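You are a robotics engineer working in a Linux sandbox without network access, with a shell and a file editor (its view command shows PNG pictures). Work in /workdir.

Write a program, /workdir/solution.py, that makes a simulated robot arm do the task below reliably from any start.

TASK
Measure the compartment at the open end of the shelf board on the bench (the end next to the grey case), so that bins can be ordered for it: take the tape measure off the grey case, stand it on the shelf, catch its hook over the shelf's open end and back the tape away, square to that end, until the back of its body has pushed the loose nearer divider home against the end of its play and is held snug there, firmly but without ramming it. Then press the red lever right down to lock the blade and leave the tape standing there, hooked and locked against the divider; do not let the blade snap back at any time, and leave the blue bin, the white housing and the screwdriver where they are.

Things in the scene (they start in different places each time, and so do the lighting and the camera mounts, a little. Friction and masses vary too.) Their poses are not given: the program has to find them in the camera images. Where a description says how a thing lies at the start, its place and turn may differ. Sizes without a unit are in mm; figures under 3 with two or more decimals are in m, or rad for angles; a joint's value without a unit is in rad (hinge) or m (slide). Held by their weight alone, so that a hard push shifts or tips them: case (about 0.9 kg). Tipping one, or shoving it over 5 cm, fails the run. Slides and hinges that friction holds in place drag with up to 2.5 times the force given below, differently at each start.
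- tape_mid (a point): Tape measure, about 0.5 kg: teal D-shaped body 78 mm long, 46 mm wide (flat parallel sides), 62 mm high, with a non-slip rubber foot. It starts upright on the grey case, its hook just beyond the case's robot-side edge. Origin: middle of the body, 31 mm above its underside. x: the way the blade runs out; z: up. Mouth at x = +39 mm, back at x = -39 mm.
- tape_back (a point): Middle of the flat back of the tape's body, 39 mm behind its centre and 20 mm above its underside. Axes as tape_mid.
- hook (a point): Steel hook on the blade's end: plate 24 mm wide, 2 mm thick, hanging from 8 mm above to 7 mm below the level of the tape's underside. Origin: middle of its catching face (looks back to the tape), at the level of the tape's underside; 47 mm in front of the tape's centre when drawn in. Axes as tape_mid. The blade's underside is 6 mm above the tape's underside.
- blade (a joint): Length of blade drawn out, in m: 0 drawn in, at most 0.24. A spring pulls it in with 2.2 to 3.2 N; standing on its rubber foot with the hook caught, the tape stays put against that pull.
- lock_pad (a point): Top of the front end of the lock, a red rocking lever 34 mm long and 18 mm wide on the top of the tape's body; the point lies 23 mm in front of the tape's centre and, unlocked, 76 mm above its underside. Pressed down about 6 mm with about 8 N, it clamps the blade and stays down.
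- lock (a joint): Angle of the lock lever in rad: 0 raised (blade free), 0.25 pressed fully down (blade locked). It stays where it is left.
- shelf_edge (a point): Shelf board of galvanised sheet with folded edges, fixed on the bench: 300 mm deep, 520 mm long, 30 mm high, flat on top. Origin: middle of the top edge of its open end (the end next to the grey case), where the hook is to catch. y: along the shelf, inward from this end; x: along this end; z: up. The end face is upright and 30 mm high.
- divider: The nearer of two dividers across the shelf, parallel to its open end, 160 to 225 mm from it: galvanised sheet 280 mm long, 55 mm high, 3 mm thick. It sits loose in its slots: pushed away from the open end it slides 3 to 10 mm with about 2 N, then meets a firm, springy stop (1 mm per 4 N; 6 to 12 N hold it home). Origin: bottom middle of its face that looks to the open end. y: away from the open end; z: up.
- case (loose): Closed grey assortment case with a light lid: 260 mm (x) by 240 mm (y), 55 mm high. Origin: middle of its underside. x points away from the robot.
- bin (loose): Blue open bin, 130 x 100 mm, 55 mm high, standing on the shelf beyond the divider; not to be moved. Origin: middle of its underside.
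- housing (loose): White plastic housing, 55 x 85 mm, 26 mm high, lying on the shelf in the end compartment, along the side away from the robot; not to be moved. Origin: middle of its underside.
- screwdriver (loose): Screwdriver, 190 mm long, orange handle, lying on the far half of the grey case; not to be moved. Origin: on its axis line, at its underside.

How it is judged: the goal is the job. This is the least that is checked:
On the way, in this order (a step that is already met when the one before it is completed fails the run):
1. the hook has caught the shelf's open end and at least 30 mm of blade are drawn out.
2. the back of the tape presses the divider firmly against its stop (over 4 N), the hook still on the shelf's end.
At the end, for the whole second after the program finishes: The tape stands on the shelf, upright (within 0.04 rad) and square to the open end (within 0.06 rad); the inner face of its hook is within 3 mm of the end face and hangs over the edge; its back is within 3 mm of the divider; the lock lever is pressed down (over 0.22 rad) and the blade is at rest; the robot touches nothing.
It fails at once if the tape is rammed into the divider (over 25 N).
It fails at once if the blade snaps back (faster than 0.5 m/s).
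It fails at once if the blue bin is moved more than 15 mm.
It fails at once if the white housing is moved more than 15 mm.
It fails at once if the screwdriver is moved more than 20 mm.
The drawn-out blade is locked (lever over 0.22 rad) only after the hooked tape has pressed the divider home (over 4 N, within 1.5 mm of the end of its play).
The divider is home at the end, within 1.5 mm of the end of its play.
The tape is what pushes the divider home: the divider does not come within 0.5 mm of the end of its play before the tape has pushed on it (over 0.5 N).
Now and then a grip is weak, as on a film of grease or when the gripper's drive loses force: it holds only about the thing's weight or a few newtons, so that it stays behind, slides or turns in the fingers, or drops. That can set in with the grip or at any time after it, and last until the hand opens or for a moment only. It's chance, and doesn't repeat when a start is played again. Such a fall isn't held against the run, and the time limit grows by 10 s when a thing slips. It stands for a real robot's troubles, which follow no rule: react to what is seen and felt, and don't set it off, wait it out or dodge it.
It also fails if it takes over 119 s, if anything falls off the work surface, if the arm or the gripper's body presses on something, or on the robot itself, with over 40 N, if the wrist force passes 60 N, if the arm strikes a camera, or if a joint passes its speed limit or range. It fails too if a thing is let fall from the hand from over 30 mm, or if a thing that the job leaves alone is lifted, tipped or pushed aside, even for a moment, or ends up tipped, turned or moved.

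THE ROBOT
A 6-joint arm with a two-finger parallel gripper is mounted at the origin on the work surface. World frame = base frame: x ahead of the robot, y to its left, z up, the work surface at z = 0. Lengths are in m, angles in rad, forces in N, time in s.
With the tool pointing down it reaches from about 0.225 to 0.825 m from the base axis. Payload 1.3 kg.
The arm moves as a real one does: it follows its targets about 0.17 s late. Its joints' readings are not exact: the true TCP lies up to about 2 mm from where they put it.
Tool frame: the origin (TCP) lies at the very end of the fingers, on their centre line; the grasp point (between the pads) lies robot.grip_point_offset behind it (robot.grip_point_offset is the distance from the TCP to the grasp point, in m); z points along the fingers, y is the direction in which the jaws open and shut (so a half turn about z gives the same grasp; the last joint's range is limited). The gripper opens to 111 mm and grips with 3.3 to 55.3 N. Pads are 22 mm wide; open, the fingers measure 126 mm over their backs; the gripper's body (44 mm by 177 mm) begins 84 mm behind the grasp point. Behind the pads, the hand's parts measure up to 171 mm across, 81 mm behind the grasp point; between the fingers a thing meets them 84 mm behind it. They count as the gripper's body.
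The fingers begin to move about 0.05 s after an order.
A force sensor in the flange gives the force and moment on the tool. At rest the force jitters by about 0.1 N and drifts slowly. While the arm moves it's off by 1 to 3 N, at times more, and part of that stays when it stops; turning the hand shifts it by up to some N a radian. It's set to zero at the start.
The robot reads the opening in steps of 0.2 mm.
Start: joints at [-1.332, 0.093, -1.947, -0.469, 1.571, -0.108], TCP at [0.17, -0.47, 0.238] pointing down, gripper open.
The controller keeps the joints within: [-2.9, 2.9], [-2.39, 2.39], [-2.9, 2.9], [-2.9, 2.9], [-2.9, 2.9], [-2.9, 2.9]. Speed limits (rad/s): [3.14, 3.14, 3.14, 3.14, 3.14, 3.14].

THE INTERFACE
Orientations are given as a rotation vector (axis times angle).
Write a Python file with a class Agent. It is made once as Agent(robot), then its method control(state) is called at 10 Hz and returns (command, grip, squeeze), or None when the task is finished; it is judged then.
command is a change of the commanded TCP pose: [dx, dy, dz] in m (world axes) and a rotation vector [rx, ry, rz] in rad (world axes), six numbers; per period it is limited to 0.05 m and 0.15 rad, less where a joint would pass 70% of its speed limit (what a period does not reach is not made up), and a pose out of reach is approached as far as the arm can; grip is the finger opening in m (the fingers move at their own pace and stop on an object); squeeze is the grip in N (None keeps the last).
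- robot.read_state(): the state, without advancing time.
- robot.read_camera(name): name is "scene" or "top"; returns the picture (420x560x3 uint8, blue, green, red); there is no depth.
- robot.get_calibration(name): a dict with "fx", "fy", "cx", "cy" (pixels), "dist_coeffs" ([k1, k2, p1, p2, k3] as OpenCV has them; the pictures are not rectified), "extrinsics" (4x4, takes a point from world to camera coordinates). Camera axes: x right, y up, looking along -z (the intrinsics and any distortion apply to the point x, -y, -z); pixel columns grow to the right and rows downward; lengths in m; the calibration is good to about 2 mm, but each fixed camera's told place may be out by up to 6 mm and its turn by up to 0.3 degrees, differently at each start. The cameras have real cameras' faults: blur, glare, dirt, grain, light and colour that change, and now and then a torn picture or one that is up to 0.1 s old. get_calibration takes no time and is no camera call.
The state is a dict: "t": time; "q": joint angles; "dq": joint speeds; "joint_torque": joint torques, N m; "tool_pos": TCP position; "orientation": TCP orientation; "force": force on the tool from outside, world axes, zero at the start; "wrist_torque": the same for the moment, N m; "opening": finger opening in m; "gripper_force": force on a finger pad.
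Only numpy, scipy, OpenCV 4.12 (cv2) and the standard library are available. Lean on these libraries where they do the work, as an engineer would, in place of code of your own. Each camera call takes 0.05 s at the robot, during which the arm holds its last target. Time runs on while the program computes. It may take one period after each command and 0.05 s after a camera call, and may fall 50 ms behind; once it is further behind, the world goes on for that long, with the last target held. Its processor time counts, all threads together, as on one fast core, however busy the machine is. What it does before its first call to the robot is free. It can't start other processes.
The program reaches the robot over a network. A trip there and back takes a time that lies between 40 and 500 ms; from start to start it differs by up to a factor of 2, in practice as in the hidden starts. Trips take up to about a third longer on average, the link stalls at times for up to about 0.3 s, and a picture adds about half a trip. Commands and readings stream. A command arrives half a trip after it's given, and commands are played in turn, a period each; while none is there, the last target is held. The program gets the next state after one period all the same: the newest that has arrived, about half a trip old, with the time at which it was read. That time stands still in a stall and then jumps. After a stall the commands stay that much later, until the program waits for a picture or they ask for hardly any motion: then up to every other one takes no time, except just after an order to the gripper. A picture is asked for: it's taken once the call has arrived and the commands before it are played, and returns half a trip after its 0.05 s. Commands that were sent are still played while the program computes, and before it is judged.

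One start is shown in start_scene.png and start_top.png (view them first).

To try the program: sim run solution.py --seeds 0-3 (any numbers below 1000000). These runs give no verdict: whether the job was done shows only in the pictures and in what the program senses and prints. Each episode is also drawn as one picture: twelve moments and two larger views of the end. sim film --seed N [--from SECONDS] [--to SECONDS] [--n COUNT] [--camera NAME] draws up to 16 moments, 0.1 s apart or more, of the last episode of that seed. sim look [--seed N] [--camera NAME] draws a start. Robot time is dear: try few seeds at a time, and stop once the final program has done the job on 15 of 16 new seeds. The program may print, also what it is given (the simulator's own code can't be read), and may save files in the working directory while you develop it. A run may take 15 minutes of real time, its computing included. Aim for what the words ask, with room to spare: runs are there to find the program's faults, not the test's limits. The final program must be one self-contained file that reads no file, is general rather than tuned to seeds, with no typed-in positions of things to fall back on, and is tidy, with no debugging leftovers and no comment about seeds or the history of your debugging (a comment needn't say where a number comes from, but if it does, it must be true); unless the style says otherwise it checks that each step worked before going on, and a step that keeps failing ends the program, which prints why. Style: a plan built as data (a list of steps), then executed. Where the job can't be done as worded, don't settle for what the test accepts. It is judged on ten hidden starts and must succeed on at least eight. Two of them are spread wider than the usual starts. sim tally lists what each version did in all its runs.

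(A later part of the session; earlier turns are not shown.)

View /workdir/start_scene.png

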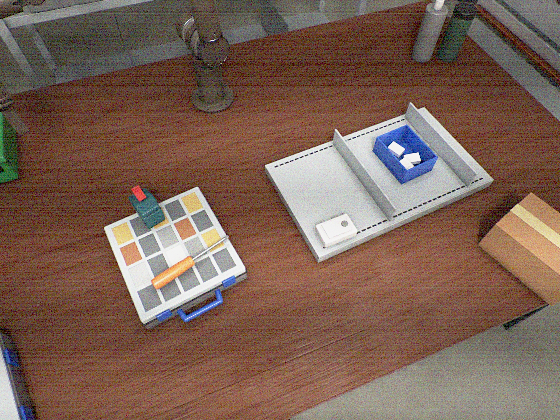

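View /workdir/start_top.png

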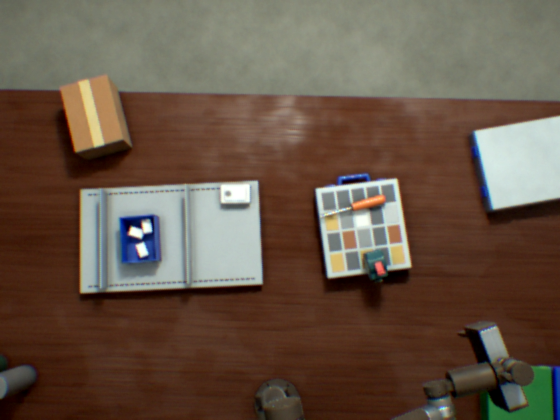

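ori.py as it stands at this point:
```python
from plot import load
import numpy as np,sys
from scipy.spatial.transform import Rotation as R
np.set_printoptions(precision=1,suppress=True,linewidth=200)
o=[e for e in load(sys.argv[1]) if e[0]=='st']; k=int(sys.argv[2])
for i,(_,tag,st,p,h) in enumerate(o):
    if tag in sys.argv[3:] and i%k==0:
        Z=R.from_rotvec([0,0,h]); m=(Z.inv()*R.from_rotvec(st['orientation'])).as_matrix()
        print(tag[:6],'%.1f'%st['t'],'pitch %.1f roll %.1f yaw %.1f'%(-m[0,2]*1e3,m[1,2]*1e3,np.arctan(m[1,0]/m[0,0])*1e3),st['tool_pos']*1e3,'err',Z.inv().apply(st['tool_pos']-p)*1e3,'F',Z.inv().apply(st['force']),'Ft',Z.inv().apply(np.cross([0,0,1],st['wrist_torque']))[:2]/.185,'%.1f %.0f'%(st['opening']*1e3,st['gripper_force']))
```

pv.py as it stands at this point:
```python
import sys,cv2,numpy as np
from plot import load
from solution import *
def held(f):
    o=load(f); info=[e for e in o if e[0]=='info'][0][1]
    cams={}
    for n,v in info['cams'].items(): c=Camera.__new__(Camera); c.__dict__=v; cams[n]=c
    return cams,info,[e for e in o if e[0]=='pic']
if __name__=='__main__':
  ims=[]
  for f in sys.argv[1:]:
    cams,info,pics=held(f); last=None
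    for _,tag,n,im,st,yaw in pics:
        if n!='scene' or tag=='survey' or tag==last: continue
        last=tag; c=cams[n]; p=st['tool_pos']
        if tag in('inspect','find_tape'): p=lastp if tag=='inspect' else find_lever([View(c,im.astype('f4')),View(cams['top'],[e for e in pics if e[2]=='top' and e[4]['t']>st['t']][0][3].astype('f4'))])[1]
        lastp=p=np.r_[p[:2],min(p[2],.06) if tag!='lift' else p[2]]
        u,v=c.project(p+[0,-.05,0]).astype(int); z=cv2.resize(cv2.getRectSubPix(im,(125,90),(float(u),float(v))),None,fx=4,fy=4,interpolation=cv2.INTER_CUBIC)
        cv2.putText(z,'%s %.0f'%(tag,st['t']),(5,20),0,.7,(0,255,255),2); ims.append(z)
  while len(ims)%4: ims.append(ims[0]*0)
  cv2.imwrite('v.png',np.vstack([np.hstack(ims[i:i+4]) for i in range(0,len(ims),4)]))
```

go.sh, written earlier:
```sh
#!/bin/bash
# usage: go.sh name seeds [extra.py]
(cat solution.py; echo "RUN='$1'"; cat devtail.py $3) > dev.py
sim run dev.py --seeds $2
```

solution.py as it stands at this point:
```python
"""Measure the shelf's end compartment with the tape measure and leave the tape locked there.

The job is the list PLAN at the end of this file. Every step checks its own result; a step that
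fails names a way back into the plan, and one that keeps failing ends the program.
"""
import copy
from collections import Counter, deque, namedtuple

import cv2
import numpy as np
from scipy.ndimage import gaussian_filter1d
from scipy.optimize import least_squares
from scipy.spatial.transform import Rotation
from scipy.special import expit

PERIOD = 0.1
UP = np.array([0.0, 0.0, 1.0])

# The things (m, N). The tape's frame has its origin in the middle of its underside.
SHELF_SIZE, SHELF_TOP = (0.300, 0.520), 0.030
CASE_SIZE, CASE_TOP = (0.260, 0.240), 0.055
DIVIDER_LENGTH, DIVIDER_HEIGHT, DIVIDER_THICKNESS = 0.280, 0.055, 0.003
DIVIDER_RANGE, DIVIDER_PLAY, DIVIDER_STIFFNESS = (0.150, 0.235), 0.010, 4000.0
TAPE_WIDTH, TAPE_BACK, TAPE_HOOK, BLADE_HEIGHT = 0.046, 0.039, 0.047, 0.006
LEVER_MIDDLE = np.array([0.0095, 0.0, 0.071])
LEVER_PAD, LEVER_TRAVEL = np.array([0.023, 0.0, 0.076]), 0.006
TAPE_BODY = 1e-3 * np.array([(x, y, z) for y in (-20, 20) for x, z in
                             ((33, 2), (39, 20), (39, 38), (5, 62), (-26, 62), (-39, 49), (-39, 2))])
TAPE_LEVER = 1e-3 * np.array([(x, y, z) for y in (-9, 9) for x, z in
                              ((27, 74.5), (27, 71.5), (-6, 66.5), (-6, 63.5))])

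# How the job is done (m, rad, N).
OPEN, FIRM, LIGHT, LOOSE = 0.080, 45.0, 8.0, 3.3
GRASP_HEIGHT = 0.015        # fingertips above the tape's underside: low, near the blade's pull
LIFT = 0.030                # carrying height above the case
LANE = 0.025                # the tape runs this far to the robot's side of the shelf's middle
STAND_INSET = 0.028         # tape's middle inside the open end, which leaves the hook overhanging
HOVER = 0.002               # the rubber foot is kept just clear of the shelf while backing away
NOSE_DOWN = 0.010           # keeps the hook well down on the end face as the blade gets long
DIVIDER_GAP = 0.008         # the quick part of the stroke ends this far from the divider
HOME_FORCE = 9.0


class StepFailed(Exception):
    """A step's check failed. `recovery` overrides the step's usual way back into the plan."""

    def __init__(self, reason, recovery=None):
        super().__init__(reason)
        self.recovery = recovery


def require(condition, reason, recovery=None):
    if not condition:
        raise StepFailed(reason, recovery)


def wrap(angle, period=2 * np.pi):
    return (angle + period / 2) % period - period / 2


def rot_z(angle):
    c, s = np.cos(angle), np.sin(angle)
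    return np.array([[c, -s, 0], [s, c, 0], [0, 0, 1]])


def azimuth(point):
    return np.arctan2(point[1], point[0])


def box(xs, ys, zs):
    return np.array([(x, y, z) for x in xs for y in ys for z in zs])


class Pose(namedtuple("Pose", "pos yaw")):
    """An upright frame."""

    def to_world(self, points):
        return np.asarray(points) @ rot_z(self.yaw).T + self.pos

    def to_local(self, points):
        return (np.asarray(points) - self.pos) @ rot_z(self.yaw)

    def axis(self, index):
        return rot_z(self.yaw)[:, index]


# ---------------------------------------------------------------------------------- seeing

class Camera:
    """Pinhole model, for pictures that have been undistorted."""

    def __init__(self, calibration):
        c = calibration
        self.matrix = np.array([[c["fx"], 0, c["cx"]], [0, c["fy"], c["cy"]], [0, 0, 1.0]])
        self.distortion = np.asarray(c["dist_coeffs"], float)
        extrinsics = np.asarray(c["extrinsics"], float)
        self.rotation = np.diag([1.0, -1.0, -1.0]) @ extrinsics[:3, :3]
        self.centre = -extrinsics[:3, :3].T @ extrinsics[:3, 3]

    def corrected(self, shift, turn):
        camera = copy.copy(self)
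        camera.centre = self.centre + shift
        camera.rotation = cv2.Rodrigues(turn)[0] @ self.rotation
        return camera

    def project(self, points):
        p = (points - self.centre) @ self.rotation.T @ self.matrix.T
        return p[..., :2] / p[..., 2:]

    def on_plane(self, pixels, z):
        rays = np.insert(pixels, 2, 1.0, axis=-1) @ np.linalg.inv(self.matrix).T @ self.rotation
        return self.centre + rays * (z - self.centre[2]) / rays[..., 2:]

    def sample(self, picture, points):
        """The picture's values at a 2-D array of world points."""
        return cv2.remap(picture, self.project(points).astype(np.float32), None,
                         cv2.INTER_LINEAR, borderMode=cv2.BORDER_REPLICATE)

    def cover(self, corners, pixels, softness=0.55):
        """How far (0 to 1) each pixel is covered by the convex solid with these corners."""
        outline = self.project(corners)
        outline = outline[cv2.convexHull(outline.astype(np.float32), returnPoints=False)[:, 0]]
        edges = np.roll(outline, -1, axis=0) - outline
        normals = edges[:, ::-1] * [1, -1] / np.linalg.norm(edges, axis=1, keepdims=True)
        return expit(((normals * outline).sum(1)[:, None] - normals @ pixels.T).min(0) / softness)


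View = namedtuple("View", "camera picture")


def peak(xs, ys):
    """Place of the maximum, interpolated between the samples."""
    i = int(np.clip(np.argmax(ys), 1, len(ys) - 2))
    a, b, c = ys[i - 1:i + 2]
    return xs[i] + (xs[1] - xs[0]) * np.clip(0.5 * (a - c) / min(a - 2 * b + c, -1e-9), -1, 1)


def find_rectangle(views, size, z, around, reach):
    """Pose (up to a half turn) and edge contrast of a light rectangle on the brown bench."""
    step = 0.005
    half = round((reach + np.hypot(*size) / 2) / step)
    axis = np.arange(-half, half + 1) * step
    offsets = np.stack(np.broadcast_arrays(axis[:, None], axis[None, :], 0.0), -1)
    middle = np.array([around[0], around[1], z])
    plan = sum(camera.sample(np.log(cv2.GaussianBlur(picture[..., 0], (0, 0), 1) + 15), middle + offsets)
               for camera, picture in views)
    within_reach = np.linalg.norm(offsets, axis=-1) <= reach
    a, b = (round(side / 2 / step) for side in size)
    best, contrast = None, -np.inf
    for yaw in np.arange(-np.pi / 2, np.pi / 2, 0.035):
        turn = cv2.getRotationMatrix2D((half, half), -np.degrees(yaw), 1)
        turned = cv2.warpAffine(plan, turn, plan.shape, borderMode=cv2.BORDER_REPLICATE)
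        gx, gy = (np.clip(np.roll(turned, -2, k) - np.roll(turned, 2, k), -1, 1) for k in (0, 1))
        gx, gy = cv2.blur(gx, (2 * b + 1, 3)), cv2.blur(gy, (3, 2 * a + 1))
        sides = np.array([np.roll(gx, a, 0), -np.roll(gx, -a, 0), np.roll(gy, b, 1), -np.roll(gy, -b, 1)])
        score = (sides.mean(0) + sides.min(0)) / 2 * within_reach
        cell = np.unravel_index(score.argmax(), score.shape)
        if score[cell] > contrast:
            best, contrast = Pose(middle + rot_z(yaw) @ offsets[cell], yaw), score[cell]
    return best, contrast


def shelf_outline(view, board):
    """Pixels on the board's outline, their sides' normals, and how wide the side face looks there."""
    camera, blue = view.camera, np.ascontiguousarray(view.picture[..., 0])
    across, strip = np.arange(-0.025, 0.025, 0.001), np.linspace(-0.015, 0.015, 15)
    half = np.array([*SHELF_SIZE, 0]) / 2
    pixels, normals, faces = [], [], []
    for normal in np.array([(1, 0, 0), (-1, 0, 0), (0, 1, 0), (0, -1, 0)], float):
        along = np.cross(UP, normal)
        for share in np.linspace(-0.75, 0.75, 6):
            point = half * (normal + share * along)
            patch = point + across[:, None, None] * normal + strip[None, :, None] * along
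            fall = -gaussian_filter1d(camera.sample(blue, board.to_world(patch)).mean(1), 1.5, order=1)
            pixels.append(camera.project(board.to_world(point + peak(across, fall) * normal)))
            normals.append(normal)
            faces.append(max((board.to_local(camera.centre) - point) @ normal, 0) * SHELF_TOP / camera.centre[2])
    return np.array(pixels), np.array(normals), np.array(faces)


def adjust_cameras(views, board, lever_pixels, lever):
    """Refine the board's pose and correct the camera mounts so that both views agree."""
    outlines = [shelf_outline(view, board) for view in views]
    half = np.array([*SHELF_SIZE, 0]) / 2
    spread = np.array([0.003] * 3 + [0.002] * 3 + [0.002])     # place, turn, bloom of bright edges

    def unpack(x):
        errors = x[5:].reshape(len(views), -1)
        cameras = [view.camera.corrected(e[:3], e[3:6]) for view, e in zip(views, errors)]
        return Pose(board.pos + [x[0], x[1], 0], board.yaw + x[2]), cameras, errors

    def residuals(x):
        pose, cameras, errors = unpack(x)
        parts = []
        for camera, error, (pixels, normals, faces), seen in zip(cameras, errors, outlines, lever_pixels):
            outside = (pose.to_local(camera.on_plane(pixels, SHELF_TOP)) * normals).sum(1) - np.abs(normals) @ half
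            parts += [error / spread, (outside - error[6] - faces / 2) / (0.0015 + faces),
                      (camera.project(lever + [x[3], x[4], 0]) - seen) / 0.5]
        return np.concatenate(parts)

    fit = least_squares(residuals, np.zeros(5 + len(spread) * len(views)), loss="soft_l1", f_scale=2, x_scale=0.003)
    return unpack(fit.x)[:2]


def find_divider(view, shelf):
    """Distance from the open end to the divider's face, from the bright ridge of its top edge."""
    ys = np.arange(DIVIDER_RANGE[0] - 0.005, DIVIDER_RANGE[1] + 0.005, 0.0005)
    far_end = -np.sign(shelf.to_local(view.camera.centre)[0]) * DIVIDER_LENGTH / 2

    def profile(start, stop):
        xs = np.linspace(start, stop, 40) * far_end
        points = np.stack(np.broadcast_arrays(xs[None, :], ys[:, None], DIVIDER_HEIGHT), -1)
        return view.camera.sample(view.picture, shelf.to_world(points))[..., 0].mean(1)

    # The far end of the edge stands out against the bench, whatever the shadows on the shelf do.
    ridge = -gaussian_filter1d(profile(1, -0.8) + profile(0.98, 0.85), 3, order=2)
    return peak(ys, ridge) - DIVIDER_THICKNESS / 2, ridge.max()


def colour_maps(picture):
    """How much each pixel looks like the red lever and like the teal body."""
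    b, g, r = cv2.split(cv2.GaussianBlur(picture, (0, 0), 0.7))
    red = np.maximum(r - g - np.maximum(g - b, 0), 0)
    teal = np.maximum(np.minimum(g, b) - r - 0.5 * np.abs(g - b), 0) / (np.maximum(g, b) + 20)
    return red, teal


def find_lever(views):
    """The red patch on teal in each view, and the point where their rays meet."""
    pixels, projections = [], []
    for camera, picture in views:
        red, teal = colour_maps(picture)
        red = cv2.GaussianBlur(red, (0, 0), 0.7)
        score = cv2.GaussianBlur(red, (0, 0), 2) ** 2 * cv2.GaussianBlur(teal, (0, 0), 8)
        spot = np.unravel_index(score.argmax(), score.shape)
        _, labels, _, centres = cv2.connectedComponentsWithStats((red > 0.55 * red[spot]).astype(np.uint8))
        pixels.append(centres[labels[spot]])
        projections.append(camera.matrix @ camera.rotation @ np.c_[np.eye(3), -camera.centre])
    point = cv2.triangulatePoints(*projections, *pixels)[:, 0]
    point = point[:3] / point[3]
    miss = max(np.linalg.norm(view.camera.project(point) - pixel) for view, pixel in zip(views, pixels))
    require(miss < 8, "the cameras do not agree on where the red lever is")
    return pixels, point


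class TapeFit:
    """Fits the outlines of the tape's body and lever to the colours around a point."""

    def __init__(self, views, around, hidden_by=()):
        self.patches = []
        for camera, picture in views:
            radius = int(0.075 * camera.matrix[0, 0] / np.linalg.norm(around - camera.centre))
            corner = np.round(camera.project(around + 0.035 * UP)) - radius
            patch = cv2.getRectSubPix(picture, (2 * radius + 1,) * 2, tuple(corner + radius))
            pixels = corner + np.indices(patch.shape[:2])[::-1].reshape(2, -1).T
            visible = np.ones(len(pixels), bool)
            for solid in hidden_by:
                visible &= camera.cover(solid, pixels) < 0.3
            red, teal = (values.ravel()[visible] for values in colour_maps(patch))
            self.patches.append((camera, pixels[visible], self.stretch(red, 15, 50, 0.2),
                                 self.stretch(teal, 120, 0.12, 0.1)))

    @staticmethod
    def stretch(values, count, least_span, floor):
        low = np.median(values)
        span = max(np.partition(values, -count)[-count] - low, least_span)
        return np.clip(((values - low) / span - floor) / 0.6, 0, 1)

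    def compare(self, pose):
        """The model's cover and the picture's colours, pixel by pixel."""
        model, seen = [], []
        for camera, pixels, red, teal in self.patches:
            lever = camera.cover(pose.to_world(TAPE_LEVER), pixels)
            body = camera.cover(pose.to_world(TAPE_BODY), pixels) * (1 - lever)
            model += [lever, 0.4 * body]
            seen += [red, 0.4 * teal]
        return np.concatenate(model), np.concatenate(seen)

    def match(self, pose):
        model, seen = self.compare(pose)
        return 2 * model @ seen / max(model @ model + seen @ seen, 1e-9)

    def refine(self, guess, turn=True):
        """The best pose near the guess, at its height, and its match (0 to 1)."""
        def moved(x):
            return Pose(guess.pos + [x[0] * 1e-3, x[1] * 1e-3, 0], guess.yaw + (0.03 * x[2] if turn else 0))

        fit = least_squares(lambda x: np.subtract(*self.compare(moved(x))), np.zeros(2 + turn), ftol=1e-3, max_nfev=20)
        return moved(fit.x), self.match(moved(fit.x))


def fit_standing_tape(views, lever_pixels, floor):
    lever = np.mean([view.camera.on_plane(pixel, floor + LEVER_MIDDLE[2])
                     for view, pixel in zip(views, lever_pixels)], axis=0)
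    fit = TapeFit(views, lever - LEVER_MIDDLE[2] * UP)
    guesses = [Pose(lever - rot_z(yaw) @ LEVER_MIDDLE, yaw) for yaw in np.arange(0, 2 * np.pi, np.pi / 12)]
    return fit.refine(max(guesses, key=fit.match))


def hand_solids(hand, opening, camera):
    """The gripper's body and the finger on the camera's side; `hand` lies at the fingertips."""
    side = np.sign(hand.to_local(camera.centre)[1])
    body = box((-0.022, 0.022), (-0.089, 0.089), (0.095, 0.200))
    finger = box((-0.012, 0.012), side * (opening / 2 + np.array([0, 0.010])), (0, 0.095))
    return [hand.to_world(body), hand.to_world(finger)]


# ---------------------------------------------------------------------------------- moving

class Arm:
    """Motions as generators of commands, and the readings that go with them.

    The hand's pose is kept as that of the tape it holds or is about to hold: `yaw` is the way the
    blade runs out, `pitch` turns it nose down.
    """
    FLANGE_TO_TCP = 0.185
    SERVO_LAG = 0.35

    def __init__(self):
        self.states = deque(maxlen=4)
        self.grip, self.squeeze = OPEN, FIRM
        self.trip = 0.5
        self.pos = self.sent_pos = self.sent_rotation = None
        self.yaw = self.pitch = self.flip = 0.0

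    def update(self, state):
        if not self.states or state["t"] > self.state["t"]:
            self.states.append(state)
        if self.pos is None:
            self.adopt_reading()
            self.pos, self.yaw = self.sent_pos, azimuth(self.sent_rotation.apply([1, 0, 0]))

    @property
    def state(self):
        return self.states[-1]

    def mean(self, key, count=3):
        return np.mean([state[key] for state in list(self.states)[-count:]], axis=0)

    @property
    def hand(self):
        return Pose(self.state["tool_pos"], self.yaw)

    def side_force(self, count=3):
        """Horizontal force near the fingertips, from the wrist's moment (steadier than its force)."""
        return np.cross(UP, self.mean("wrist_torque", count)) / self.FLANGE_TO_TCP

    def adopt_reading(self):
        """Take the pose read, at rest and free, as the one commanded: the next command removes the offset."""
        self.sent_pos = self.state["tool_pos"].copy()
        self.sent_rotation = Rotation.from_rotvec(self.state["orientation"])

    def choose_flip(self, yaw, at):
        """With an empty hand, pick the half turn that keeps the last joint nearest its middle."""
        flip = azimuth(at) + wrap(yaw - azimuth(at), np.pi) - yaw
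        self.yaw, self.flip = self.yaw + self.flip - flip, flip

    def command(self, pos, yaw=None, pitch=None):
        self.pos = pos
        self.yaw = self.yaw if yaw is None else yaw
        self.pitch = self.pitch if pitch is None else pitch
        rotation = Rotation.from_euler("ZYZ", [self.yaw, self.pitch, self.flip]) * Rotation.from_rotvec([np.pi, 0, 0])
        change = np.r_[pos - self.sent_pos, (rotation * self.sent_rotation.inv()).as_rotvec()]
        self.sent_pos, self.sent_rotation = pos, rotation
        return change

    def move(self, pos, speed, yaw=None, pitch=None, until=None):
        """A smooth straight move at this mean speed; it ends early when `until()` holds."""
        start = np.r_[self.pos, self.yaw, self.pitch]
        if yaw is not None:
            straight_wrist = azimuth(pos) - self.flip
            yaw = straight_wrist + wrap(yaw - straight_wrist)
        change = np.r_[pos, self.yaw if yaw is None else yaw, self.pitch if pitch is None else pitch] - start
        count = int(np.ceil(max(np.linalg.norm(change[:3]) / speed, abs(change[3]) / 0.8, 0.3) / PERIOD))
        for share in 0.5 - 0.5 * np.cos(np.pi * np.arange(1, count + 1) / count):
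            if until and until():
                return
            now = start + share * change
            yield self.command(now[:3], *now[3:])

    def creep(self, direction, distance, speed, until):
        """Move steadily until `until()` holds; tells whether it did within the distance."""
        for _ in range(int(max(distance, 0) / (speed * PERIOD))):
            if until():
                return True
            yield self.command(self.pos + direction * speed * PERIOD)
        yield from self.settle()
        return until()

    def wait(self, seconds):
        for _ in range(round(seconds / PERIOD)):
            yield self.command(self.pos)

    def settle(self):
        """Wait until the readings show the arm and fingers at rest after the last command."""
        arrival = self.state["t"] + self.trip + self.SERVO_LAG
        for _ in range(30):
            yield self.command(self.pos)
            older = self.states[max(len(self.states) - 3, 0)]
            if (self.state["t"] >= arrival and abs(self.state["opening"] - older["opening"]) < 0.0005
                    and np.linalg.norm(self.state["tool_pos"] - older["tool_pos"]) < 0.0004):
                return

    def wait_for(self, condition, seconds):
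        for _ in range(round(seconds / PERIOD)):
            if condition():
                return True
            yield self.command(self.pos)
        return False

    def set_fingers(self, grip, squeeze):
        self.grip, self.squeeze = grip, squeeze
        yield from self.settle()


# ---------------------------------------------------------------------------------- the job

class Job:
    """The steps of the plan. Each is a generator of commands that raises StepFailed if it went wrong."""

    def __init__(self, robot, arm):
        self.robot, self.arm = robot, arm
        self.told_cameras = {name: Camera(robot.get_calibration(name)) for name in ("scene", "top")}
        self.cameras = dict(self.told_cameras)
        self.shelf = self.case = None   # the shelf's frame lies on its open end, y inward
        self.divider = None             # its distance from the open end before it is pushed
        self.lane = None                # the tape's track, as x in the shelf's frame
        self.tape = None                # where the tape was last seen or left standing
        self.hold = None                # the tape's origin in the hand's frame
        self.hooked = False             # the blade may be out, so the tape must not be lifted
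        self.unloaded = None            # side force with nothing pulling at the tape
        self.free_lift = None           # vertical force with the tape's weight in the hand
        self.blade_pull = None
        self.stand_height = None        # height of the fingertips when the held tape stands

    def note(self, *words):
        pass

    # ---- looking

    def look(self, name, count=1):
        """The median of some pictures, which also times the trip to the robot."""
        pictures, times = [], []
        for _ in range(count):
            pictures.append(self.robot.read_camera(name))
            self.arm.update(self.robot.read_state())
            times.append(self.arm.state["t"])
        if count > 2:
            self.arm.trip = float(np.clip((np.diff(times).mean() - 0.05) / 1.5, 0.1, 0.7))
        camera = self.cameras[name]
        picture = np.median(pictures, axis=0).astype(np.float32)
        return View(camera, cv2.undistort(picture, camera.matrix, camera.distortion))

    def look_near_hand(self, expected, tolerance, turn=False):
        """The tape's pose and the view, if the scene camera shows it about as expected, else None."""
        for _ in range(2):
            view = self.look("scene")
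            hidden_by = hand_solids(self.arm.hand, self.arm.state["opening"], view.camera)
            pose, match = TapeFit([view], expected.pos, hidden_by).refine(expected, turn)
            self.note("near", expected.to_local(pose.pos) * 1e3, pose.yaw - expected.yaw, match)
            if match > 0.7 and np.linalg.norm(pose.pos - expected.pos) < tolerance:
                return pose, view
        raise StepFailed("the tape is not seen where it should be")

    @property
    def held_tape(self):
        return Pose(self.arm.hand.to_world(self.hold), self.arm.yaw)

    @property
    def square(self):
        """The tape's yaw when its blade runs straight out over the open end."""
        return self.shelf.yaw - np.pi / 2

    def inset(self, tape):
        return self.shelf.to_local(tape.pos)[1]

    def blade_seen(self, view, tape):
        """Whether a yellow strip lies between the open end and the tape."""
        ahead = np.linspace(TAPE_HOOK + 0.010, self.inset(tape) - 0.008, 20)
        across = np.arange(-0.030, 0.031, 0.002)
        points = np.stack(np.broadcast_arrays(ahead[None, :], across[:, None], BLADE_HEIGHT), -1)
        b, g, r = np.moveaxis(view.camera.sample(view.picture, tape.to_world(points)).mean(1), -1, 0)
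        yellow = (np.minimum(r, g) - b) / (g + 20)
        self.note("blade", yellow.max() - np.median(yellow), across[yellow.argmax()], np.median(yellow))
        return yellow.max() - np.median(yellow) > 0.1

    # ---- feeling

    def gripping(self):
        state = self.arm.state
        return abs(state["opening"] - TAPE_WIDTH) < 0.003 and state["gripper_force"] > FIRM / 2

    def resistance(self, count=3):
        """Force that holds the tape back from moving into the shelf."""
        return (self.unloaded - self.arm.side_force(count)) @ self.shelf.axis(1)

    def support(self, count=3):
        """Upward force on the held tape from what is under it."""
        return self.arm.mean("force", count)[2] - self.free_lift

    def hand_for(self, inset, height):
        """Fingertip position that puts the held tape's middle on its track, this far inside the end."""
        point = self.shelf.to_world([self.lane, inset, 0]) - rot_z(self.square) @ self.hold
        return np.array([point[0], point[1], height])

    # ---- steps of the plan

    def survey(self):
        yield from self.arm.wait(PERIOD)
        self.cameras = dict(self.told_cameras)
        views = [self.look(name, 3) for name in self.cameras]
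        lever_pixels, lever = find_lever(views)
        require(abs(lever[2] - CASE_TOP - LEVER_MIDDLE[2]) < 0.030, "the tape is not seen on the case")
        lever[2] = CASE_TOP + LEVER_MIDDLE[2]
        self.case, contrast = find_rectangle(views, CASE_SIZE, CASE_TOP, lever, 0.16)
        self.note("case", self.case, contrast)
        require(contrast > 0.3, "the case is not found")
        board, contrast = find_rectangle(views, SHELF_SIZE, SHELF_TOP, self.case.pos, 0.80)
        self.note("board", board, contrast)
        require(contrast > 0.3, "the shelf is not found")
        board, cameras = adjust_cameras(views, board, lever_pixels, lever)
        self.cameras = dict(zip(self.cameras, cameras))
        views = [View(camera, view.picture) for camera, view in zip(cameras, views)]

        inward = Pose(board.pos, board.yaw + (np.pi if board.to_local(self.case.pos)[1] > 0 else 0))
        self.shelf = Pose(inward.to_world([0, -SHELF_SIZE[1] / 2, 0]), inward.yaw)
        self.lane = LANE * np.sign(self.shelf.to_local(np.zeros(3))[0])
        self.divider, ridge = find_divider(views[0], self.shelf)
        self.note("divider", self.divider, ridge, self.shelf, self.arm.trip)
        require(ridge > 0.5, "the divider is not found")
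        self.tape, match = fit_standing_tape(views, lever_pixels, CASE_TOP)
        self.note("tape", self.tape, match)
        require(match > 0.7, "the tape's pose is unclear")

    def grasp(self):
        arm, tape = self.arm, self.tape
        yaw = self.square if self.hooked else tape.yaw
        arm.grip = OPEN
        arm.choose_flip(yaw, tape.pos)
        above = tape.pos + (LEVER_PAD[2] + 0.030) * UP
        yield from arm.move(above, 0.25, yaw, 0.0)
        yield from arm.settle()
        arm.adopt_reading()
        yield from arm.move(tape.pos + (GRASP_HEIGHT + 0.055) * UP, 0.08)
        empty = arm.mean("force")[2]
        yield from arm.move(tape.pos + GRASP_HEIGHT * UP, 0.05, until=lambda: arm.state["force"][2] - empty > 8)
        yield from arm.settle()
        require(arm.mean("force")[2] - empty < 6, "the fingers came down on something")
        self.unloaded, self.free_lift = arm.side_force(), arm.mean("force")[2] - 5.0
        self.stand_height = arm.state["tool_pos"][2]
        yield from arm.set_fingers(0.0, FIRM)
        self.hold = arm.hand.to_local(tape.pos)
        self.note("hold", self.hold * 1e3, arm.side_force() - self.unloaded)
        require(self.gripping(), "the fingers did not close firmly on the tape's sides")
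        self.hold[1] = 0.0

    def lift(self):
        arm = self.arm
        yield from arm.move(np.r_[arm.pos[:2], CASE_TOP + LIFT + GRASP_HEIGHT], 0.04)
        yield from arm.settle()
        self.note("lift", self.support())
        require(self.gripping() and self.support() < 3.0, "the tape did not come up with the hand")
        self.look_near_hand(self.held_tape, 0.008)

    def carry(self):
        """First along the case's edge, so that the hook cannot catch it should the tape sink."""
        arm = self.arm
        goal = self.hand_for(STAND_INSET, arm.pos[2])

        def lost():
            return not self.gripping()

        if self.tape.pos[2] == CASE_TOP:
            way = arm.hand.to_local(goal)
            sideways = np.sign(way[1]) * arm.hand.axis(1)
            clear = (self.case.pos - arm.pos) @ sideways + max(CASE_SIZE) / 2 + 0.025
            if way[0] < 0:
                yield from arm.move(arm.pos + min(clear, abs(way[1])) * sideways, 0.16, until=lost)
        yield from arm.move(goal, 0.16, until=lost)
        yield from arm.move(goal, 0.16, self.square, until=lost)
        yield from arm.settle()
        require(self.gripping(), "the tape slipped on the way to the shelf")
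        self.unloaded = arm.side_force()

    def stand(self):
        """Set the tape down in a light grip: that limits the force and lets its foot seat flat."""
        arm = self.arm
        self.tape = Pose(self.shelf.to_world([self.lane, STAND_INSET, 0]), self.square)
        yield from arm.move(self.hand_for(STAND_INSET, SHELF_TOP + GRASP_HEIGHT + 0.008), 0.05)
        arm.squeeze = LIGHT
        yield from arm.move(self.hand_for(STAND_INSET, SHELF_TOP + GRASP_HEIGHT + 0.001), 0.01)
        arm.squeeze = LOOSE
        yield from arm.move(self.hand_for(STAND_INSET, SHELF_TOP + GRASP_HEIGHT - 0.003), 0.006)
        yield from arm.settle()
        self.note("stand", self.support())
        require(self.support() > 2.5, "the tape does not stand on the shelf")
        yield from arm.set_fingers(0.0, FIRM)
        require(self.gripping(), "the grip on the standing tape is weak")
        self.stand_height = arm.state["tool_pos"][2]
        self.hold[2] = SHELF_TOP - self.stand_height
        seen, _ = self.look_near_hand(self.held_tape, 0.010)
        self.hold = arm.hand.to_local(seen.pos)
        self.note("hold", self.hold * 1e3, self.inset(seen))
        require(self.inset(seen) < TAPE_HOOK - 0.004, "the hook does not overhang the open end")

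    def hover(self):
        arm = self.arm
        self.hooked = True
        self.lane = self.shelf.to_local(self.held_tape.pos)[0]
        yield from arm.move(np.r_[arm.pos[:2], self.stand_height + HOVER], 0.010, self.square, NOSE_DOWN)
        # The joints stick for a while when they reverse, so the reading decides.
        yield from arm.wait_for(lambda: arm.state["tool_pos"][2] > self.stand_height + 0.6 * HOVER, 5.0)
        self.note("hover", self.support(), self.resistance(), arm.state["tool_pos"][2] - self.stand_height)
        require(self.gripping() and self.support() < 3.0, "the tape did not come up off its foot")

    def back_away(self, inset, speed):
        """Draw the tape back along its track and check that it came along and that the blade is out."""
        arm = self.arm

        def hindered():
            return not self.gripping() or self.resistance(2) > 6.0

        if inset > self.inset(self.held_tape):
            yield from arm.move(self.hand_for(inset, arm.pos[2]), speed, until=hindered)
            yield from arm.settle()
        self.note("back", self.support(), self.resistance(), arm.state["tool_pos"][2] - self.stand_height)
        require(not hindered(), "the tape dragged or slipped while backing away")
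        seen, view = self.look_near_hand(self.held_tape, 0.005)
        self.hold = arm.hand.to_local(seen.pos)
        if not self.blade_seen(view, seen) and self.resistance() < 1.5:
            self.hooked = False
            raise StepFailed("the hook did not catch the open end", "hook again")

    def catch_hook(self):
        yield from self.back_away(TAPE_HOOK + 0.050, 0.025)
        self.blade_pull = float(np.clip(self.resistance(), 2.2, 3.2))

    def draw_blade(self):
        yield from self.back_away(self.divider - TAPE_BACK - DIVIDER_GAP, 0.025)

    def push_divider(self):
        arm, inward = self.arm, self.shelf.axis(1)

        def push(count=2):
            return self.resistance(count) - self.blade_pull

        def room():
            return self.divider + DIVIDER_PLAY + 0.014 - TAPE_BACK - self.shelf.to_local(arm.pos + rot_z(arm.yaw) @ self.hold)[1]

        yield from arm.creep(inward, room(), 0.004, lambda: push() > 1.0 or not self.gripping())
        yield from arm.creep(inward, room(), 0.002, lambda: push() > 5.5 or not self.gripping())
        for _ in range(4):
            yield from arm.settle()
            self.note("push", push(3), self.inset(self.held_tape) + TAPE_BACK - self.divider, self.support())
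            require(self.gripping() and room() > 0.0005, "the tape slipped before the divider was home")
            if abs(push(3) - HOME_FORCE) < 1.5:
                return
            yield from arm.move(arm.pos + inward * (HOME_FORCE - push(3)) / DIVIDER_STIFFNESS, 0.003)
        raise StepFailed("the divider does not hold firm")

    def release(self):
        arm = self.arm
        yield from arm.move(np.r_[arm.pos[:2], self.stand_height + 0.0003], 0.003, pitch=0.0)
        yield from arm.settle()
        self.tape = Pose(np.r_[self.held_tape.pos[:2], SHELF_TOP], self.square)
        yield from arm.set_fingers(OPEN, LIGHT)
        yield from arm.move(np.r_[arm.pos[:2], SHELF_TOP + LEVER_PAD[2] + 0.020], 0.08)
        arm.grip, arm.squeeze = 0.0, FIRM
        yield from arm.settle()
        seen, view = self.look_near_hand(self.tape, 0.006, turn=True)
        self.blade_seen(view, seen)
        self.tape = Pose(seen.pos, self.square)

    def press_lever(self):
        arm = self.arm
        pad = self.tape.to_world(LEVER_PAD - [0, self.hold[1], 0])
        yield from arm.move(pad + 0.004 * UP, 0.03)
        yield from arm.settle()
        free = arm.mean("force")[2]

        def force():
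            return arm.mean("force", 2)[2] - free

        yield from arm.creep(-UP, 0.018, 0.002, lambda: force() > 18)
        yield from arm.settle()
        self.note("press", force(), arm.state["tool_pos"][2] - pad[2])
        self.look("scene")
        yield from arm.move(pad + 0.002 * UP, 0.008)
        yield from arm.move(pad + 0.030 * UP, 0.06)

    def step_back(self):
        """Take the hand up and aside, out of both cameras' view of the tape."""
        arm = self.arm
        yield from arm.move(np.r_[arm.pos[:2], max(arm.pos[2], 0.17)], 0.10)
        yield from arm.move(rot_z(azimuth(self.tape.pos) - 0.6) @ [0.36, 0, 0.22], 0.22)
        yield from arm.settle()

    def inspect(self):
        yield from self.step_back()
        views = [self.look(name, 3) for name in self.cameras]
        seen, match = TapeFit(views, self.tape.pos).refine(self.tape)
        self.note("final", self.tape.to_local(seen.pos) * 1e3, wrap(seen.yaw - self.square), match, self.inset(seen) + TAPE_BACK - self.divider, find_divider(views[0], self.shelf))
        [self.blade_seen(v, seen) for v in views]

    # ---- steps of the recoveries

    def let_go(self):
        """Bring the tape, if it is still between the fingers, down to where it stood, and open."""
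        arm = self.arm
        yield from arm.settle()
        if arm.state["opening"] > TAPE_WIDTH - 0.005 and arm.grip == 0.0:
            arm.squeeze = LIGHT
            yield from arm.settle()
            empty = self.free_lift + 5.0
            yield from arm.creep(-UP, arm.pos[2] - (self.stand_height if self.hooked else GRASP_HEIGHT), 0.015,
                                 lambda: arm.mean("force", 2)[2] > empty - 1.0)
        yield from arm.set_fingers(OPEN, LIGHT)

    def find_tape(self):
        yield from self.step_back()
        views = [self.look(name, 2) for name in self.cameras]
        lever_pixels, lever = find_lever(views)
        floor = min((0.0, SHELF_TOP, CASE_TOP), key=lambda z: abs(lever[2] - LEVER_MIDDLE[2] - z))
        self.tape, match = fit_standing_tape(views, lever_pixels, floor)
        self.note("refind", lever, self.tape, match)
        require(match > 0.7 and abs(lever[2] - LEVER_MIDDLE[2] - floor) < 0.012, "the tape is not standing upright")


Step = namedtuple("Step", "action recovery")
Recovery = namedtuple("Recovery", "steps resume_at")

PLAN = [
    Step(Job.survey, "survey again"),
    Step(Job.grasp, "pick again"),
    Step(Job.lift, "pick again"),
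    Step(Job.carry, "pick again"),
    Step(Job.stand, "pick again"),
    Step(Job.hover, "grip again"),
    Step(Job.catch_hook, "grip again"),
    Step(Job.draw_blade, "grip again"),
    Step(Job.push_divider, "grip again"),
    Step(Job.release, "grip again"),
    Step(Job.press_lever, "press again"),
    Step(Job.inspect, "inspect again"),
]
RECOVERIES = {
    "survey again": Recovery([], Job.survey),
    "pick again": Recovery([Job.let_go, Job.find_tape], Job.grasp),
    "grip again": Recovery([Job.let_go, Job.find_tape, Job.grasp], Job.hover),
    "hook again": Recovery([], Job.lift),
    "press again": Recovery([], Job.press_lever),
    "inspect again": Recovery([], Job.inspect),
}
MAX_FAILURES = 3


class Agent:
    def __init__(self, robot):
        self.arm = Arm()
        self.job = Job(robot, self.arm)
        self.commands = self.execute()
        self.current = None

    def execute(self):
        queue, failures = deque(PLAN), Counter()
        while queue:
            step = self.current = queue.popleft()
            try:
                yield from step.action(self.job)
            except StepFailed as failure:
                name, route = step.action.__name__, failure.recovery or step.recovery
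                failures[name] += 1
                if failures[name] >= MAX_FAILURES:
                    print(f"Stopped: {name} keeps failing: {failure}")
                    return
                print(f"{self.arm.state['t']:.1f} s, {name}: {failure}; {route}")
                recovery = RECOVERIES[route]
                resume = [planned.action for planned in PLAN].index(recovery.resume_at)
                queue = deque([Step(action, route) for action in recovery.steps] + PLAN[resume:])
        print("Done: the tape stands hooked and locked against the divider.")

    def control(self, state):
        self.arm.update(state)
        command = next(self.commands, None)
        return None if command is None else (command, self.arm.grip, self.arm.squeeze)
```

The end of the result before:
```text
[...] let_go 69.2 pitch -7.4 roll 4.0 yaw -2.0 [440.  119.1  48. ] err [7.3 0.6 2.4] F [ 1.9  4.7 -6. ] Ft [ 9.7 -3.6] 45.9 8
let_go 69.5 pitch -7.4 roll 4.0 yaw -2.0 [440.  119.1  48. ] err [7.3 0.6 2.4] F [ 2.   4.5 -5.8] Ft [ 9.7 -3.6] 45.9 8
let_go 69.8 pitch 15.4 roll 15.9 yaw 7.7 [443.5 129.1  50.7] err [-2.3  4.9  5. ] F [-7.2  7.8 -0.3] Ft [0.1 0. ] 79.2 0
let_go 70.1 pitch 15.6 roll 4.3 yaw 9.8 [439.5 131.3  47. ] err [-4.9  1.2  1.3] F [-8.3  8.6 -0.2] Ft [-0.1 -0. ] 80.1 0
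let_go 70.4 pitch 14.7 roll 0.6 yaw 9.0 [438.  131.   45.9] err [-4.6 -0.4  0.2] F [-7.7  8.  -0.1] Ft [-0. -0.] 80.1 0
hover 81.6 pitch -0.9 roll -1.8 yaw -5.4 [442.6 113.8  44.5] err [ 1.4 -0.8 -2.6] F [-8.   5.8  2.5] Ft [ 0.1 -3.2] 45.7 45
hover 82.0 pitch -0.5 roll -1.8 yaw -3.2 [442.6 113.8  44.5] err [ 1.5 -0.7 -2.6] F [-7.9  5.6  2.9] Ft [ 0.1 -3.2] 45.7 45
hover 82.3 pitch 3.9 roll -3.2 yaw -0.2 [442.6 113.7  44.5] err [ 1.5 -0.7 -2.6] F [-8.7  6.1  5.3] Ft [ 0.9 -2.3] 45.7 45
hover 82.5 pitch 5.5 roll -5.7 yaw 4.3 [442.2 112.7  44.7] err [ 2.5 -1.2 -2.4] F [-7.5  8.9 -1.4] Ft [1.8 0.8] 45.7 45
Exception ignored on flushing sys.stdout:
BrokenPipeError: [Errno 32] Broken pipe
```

```bash
cd /workdir; python3 - <<'E'
s=open('solution.py').read()
a=s.index('    def push_divider'); b=s.index('    def press_lever')
s=s[:a]+'''    def push_divider(self):
        arm = self.arm
        hanging = self.support()

        def slipped():
            beyond = self.inset(self.held_tape) + TAPE_BACK - self.divider
            return beyond > DIVIDER_PLAY + 0.008 or not self.gripping()

        yield from self.lean(1, 0.050, lambda: self.push() > HOME_FORCE - 1.5 or slipped())
        yield from arm.settle()
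        self.note("push", self.push(), self.inset(self.held_tape) + TAPE_BACK - self.divider, self.support() - hanging)
        require(self.push() > 6.0 and not slipped(), "the tape slipped before the divider was home")
        yield from self.lean(-1, 0.012, lambda: self.push() < SNUG_FORCE + 1.0)
        yield from arm.settle()
        self.note("ease", self.push(), self.inset(self.held_tape) + TAPE_BACK - self.divider, self.support() - hanging)
        require(self.support() - hanging < 3.5, "the tape sank onto its foot, which took the push")

    def release(self):
        arm = self.arm
        yield from arm.move(np.r_[arm.pos[:2], self.stand_height - 0.0005], 0.005, pitch=arm.pitch - NOSE_DOWN)
        yield from arm.wait_for(lambda: arm.state["tool_pos"][2] < self.stand_height + 0.0005, 2.0)
        self.tape = Pose(np.r_[self.held_tape.pos[:2], SHELF_TOP], self.square)
        self.note("set", self.push(), self.inset(self.held_tape) + TAPE_BACK - self.divider, self.support())
        arm.grip = OPEN
        yield from arm.move(arm.state["tool_pos"], 0.020, pitch=0.0)
        yield from arm.settle()
        yield from arm.move(np.r_[arm.pos[:2], SHELF_TOP + LEVER_PAD[2] + 0.020], 0.08)
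        arm.grip = 0.0
        yield from arm.settle()
        seen, view = self.look_near_hand(self.tape, 0.012, turn=True)
        self.blade_seen(view, seen)
        self.note("rel", self.inset(seen) + TAPE_BACK - self.divider, find_divider(view, self.shelf))
        self.tape = Pose(seen.pos, self.square)

'''+s[b:]
s=s.replace('''    def hand_for(''','''    def push(self):
        """The force of the tape's back on the divider."""
        return self.resistance(2) - self.blade_pull

    def lean(self, sign, distance, until):
        """Creep along the track, making up for the wrist, which tips the tape's nose up under load."""
        arm, step = self.arm, sign * PUSH_SPEED * PERIOD
        for _ in range(int(distance / abs(step))):
            if until():
                return
            pitch = NOSE_DOWN + WRIST_GIVE * np.clip(self.resistance() - 5.0, 0, 10)
            yield arm.command(arm.pos + step * self.shelf.axis(1), pitch=pitch)

    def hand_for(''')
s=s.replace("HOME_FORCE = 9.0\n","PUSH_SPEED = 0.004\nHOME_FORCE = 9.0            # presses the divider against its stop\nSNUG_FORCE = 4.5            # what is left of that as the tape is set down\nWRIST_GIVE = 0.002          # rad per N at the fingertips\n")
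s=s.replace("DIVIDER_RANGE, DIVIDER_PLAY, DIVIDER_STIFFNESS = (0.150, 0.235), 0.010, 4000.0","DIVIDER_RANGE, DIVIDER_PLAY = (0.150, 0.235), 0.010")
open('solution.py','w').write(s)
E
./go.sh c 0; python3 ori.py log/c_*.pkl 3 push_divider release press_lever
```

```text
seed 0: ran (85.99 s, 0.51 s of it while the program computed)
  peaks (forces smoothed over 0.04 s; joint_speed as a share of its limit): {'wrist_N': 16.99, 'joint_speed': 0.4}
  printed:
    log/c_9621.pkl
      2.9 case Pose(pos=array([ 0.575, -0.344,  0.055]), yaw=np.float64(0.004203673205099845)) 0.8475
      2.9 board Pose(pos=array([0.638, 0.152, 0.03 ]), yaw=np.float64(-0.13579632679489984)) 0.966
      2.9 divider 0.2163 5.5748 Pose(pos=array([ 0.598, -0.108,  0.03 ]), yaw=np.float64(-0.15084166587915887)) 0.3
      2.9 tape Pose(pos=array([ 0.466, -0.294,  0.055]), yaw=np.float64(3.0578804870428953)) 0.9291
      9.4 hold [  0.066  -0.11  -15.057] [ 0.344 -0.38   0.   ]
      11.2 lift -1.9877
      11.8 near [2.682 0.336 0.   ] 0.0 0.7511
      19.5 stand 9.6505
      20.7 near [-4.745 -5.662  0.   ] 0.0 0.6523
      21.2 near [-4.746 -4.648  0.   ] 0.0 0.6852
    21.2 s, stand: the tape is not seen where it should be; pick again
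      30.1 refind [ 0.576 -0.083  0.101] Pose(pos=array([ 0.577, -0.072,  0.03 ]), yaw=np.float64(4.560253202609662)) 0.9111
      36.5 hold [ -0.008  -0.621 -15.432] [0.417 0.047 0.   ]
      38.6 lift -1.3167
      39.1 near [ 0.203 -3.879  0.   ] 0.0 0.5848
      39.6 near [ 0.316 -4.159  0.   ] 0.0 0.5823
    39.6 s, lift: the tape is not seen where it should be; pick again
      52.5 refind [ 0.574 -0.083  0.1  ] Pose(pos=array([ 0.576, -0.072,  0.03 ]), yaw=np.float64(4.562833309596025)) 0.9162
      58.8 hold [  0.164  -0.678 -15.463] [-0.382  0.148  0.   ]
      60.9 lift -1.1894
      61.4 near [ 0.006 -2.874  0.   ] 0.0 0.6167
      62.0 near [-0.121 -3.026  0.   ] 0.0 0.5478
    62.0 s, lift: the tape is not seen where it should be; pick again
      74.9 refind [ 0.573 -0.084  0.101] Pose(pos=array([ 0.574, -0.072,  0.03 ]), yaw=np.float64(4.564108052995723)) 0.8995
      81.3 hold [  0.192  -0.681 -15.469] [ 1.419 -0.269  0.   ]
      83.5 lift -1.3213
      84.1 near [-0.016 -4.466  0.   ] 0.0 0.5724
      84.5 near [-0.151 -3.589  0.   ] 0.0 0.5769
    Stopped: lift keeps failing: the tape is not seen where it should be
    end t=83.5
seed 0 drawn, picture: /workdir/pics/film_27_0.png
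1 run
```

```bash
cd /workdir; cat > t6.py <<'E'
from pv import *
ims=[]
for f in sys.argv[1:]:
  cams,info,pics=held(f); c=cams['scene']; last=None
  for _,tag,n,im,st,yaw in pics:
    if tag in('lift','stand','catch_hook','draw_blade') and tag!=last and len(ims)<15:
        H=Pose(st['tool_pos'],yaw); E=Pose(st['tool_pos']-[0,0,.013 if tag!='lift' else .015],yaw)
        F=TapeFit([View(c,im.astype('f4'))],E.pos,hand_solids(H,st['opening'],c)); P,m=F.refine(E,False); print(tag,E.to_local(P.pos)*1e3,round(m,2))
        _,px,red,teal=F.patches[0]; px=px.astype(int); u,v=c.project(E.pos+.035*UP).astype(int)
        a=np.zeros_like(im); a[px[:,1],px[:,0]]=np.c_[teal*200+40,teal*200+40,red*200+40]
        k=5; z=np.hstack([cv2.resize(x[v-32:v+32,u-32:u+32],None,fx=k,fy=k,interpolation=0) for x in(im,a)])
        for o in (0,64*k):
          for pts in(TAPE_BODY,TAPE_LEVER): cv2.polylines(z,[cv2.convexHull(((c.project(P.to_world(pts))-[u-32,v-32]+.5)*k+[o,0]).astype(np.int32))],True,(0,255,255))
        ims.append(z)
    last=tag
while len(ims)%3: ims.append(ims[0]*0)
cv2.imwrite('v.png',np.vstack([np.hstack(ims[i:i+3]) for i in range(0,len(ims),3)]))
E
python3 t6.py log/c_9621.pkl log/b_6283.pkl
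```

View /workdir/v.png

```text
lift [2.73545204 0.27057841 0.        ] 0.75
stand [-4.65449266 -4.99060711  0.        ] 0.65
lift [ 0.19332863 -3.6699087   0.        ] 0.59
lift [ 0.20040002 -2.6511714   0.        ] 0.62
lift [ 0.23350465 -4.22388658  0.        ] 0.57
lift [1.11477844 1.22641369 0.        ] 0.9
stand [-1.31232454  1.52430281  0.        ] 0.96
catch_hook [-0.30193112  2.0275721   0.        ] 0.97
draw_blade [-0.02259572  2.05585895  0.        ] 0.96
catch_hook [0.62645206 2.98621837 0.        ] 0.96
draw_blade [0.28375097 3.04336942 0.        ] 0.96
catch_hook [0.88354964 2.44218471 0.        ] 0.96
draw_blade [0.94207911 2.47587767 0.        ] 0.96
```

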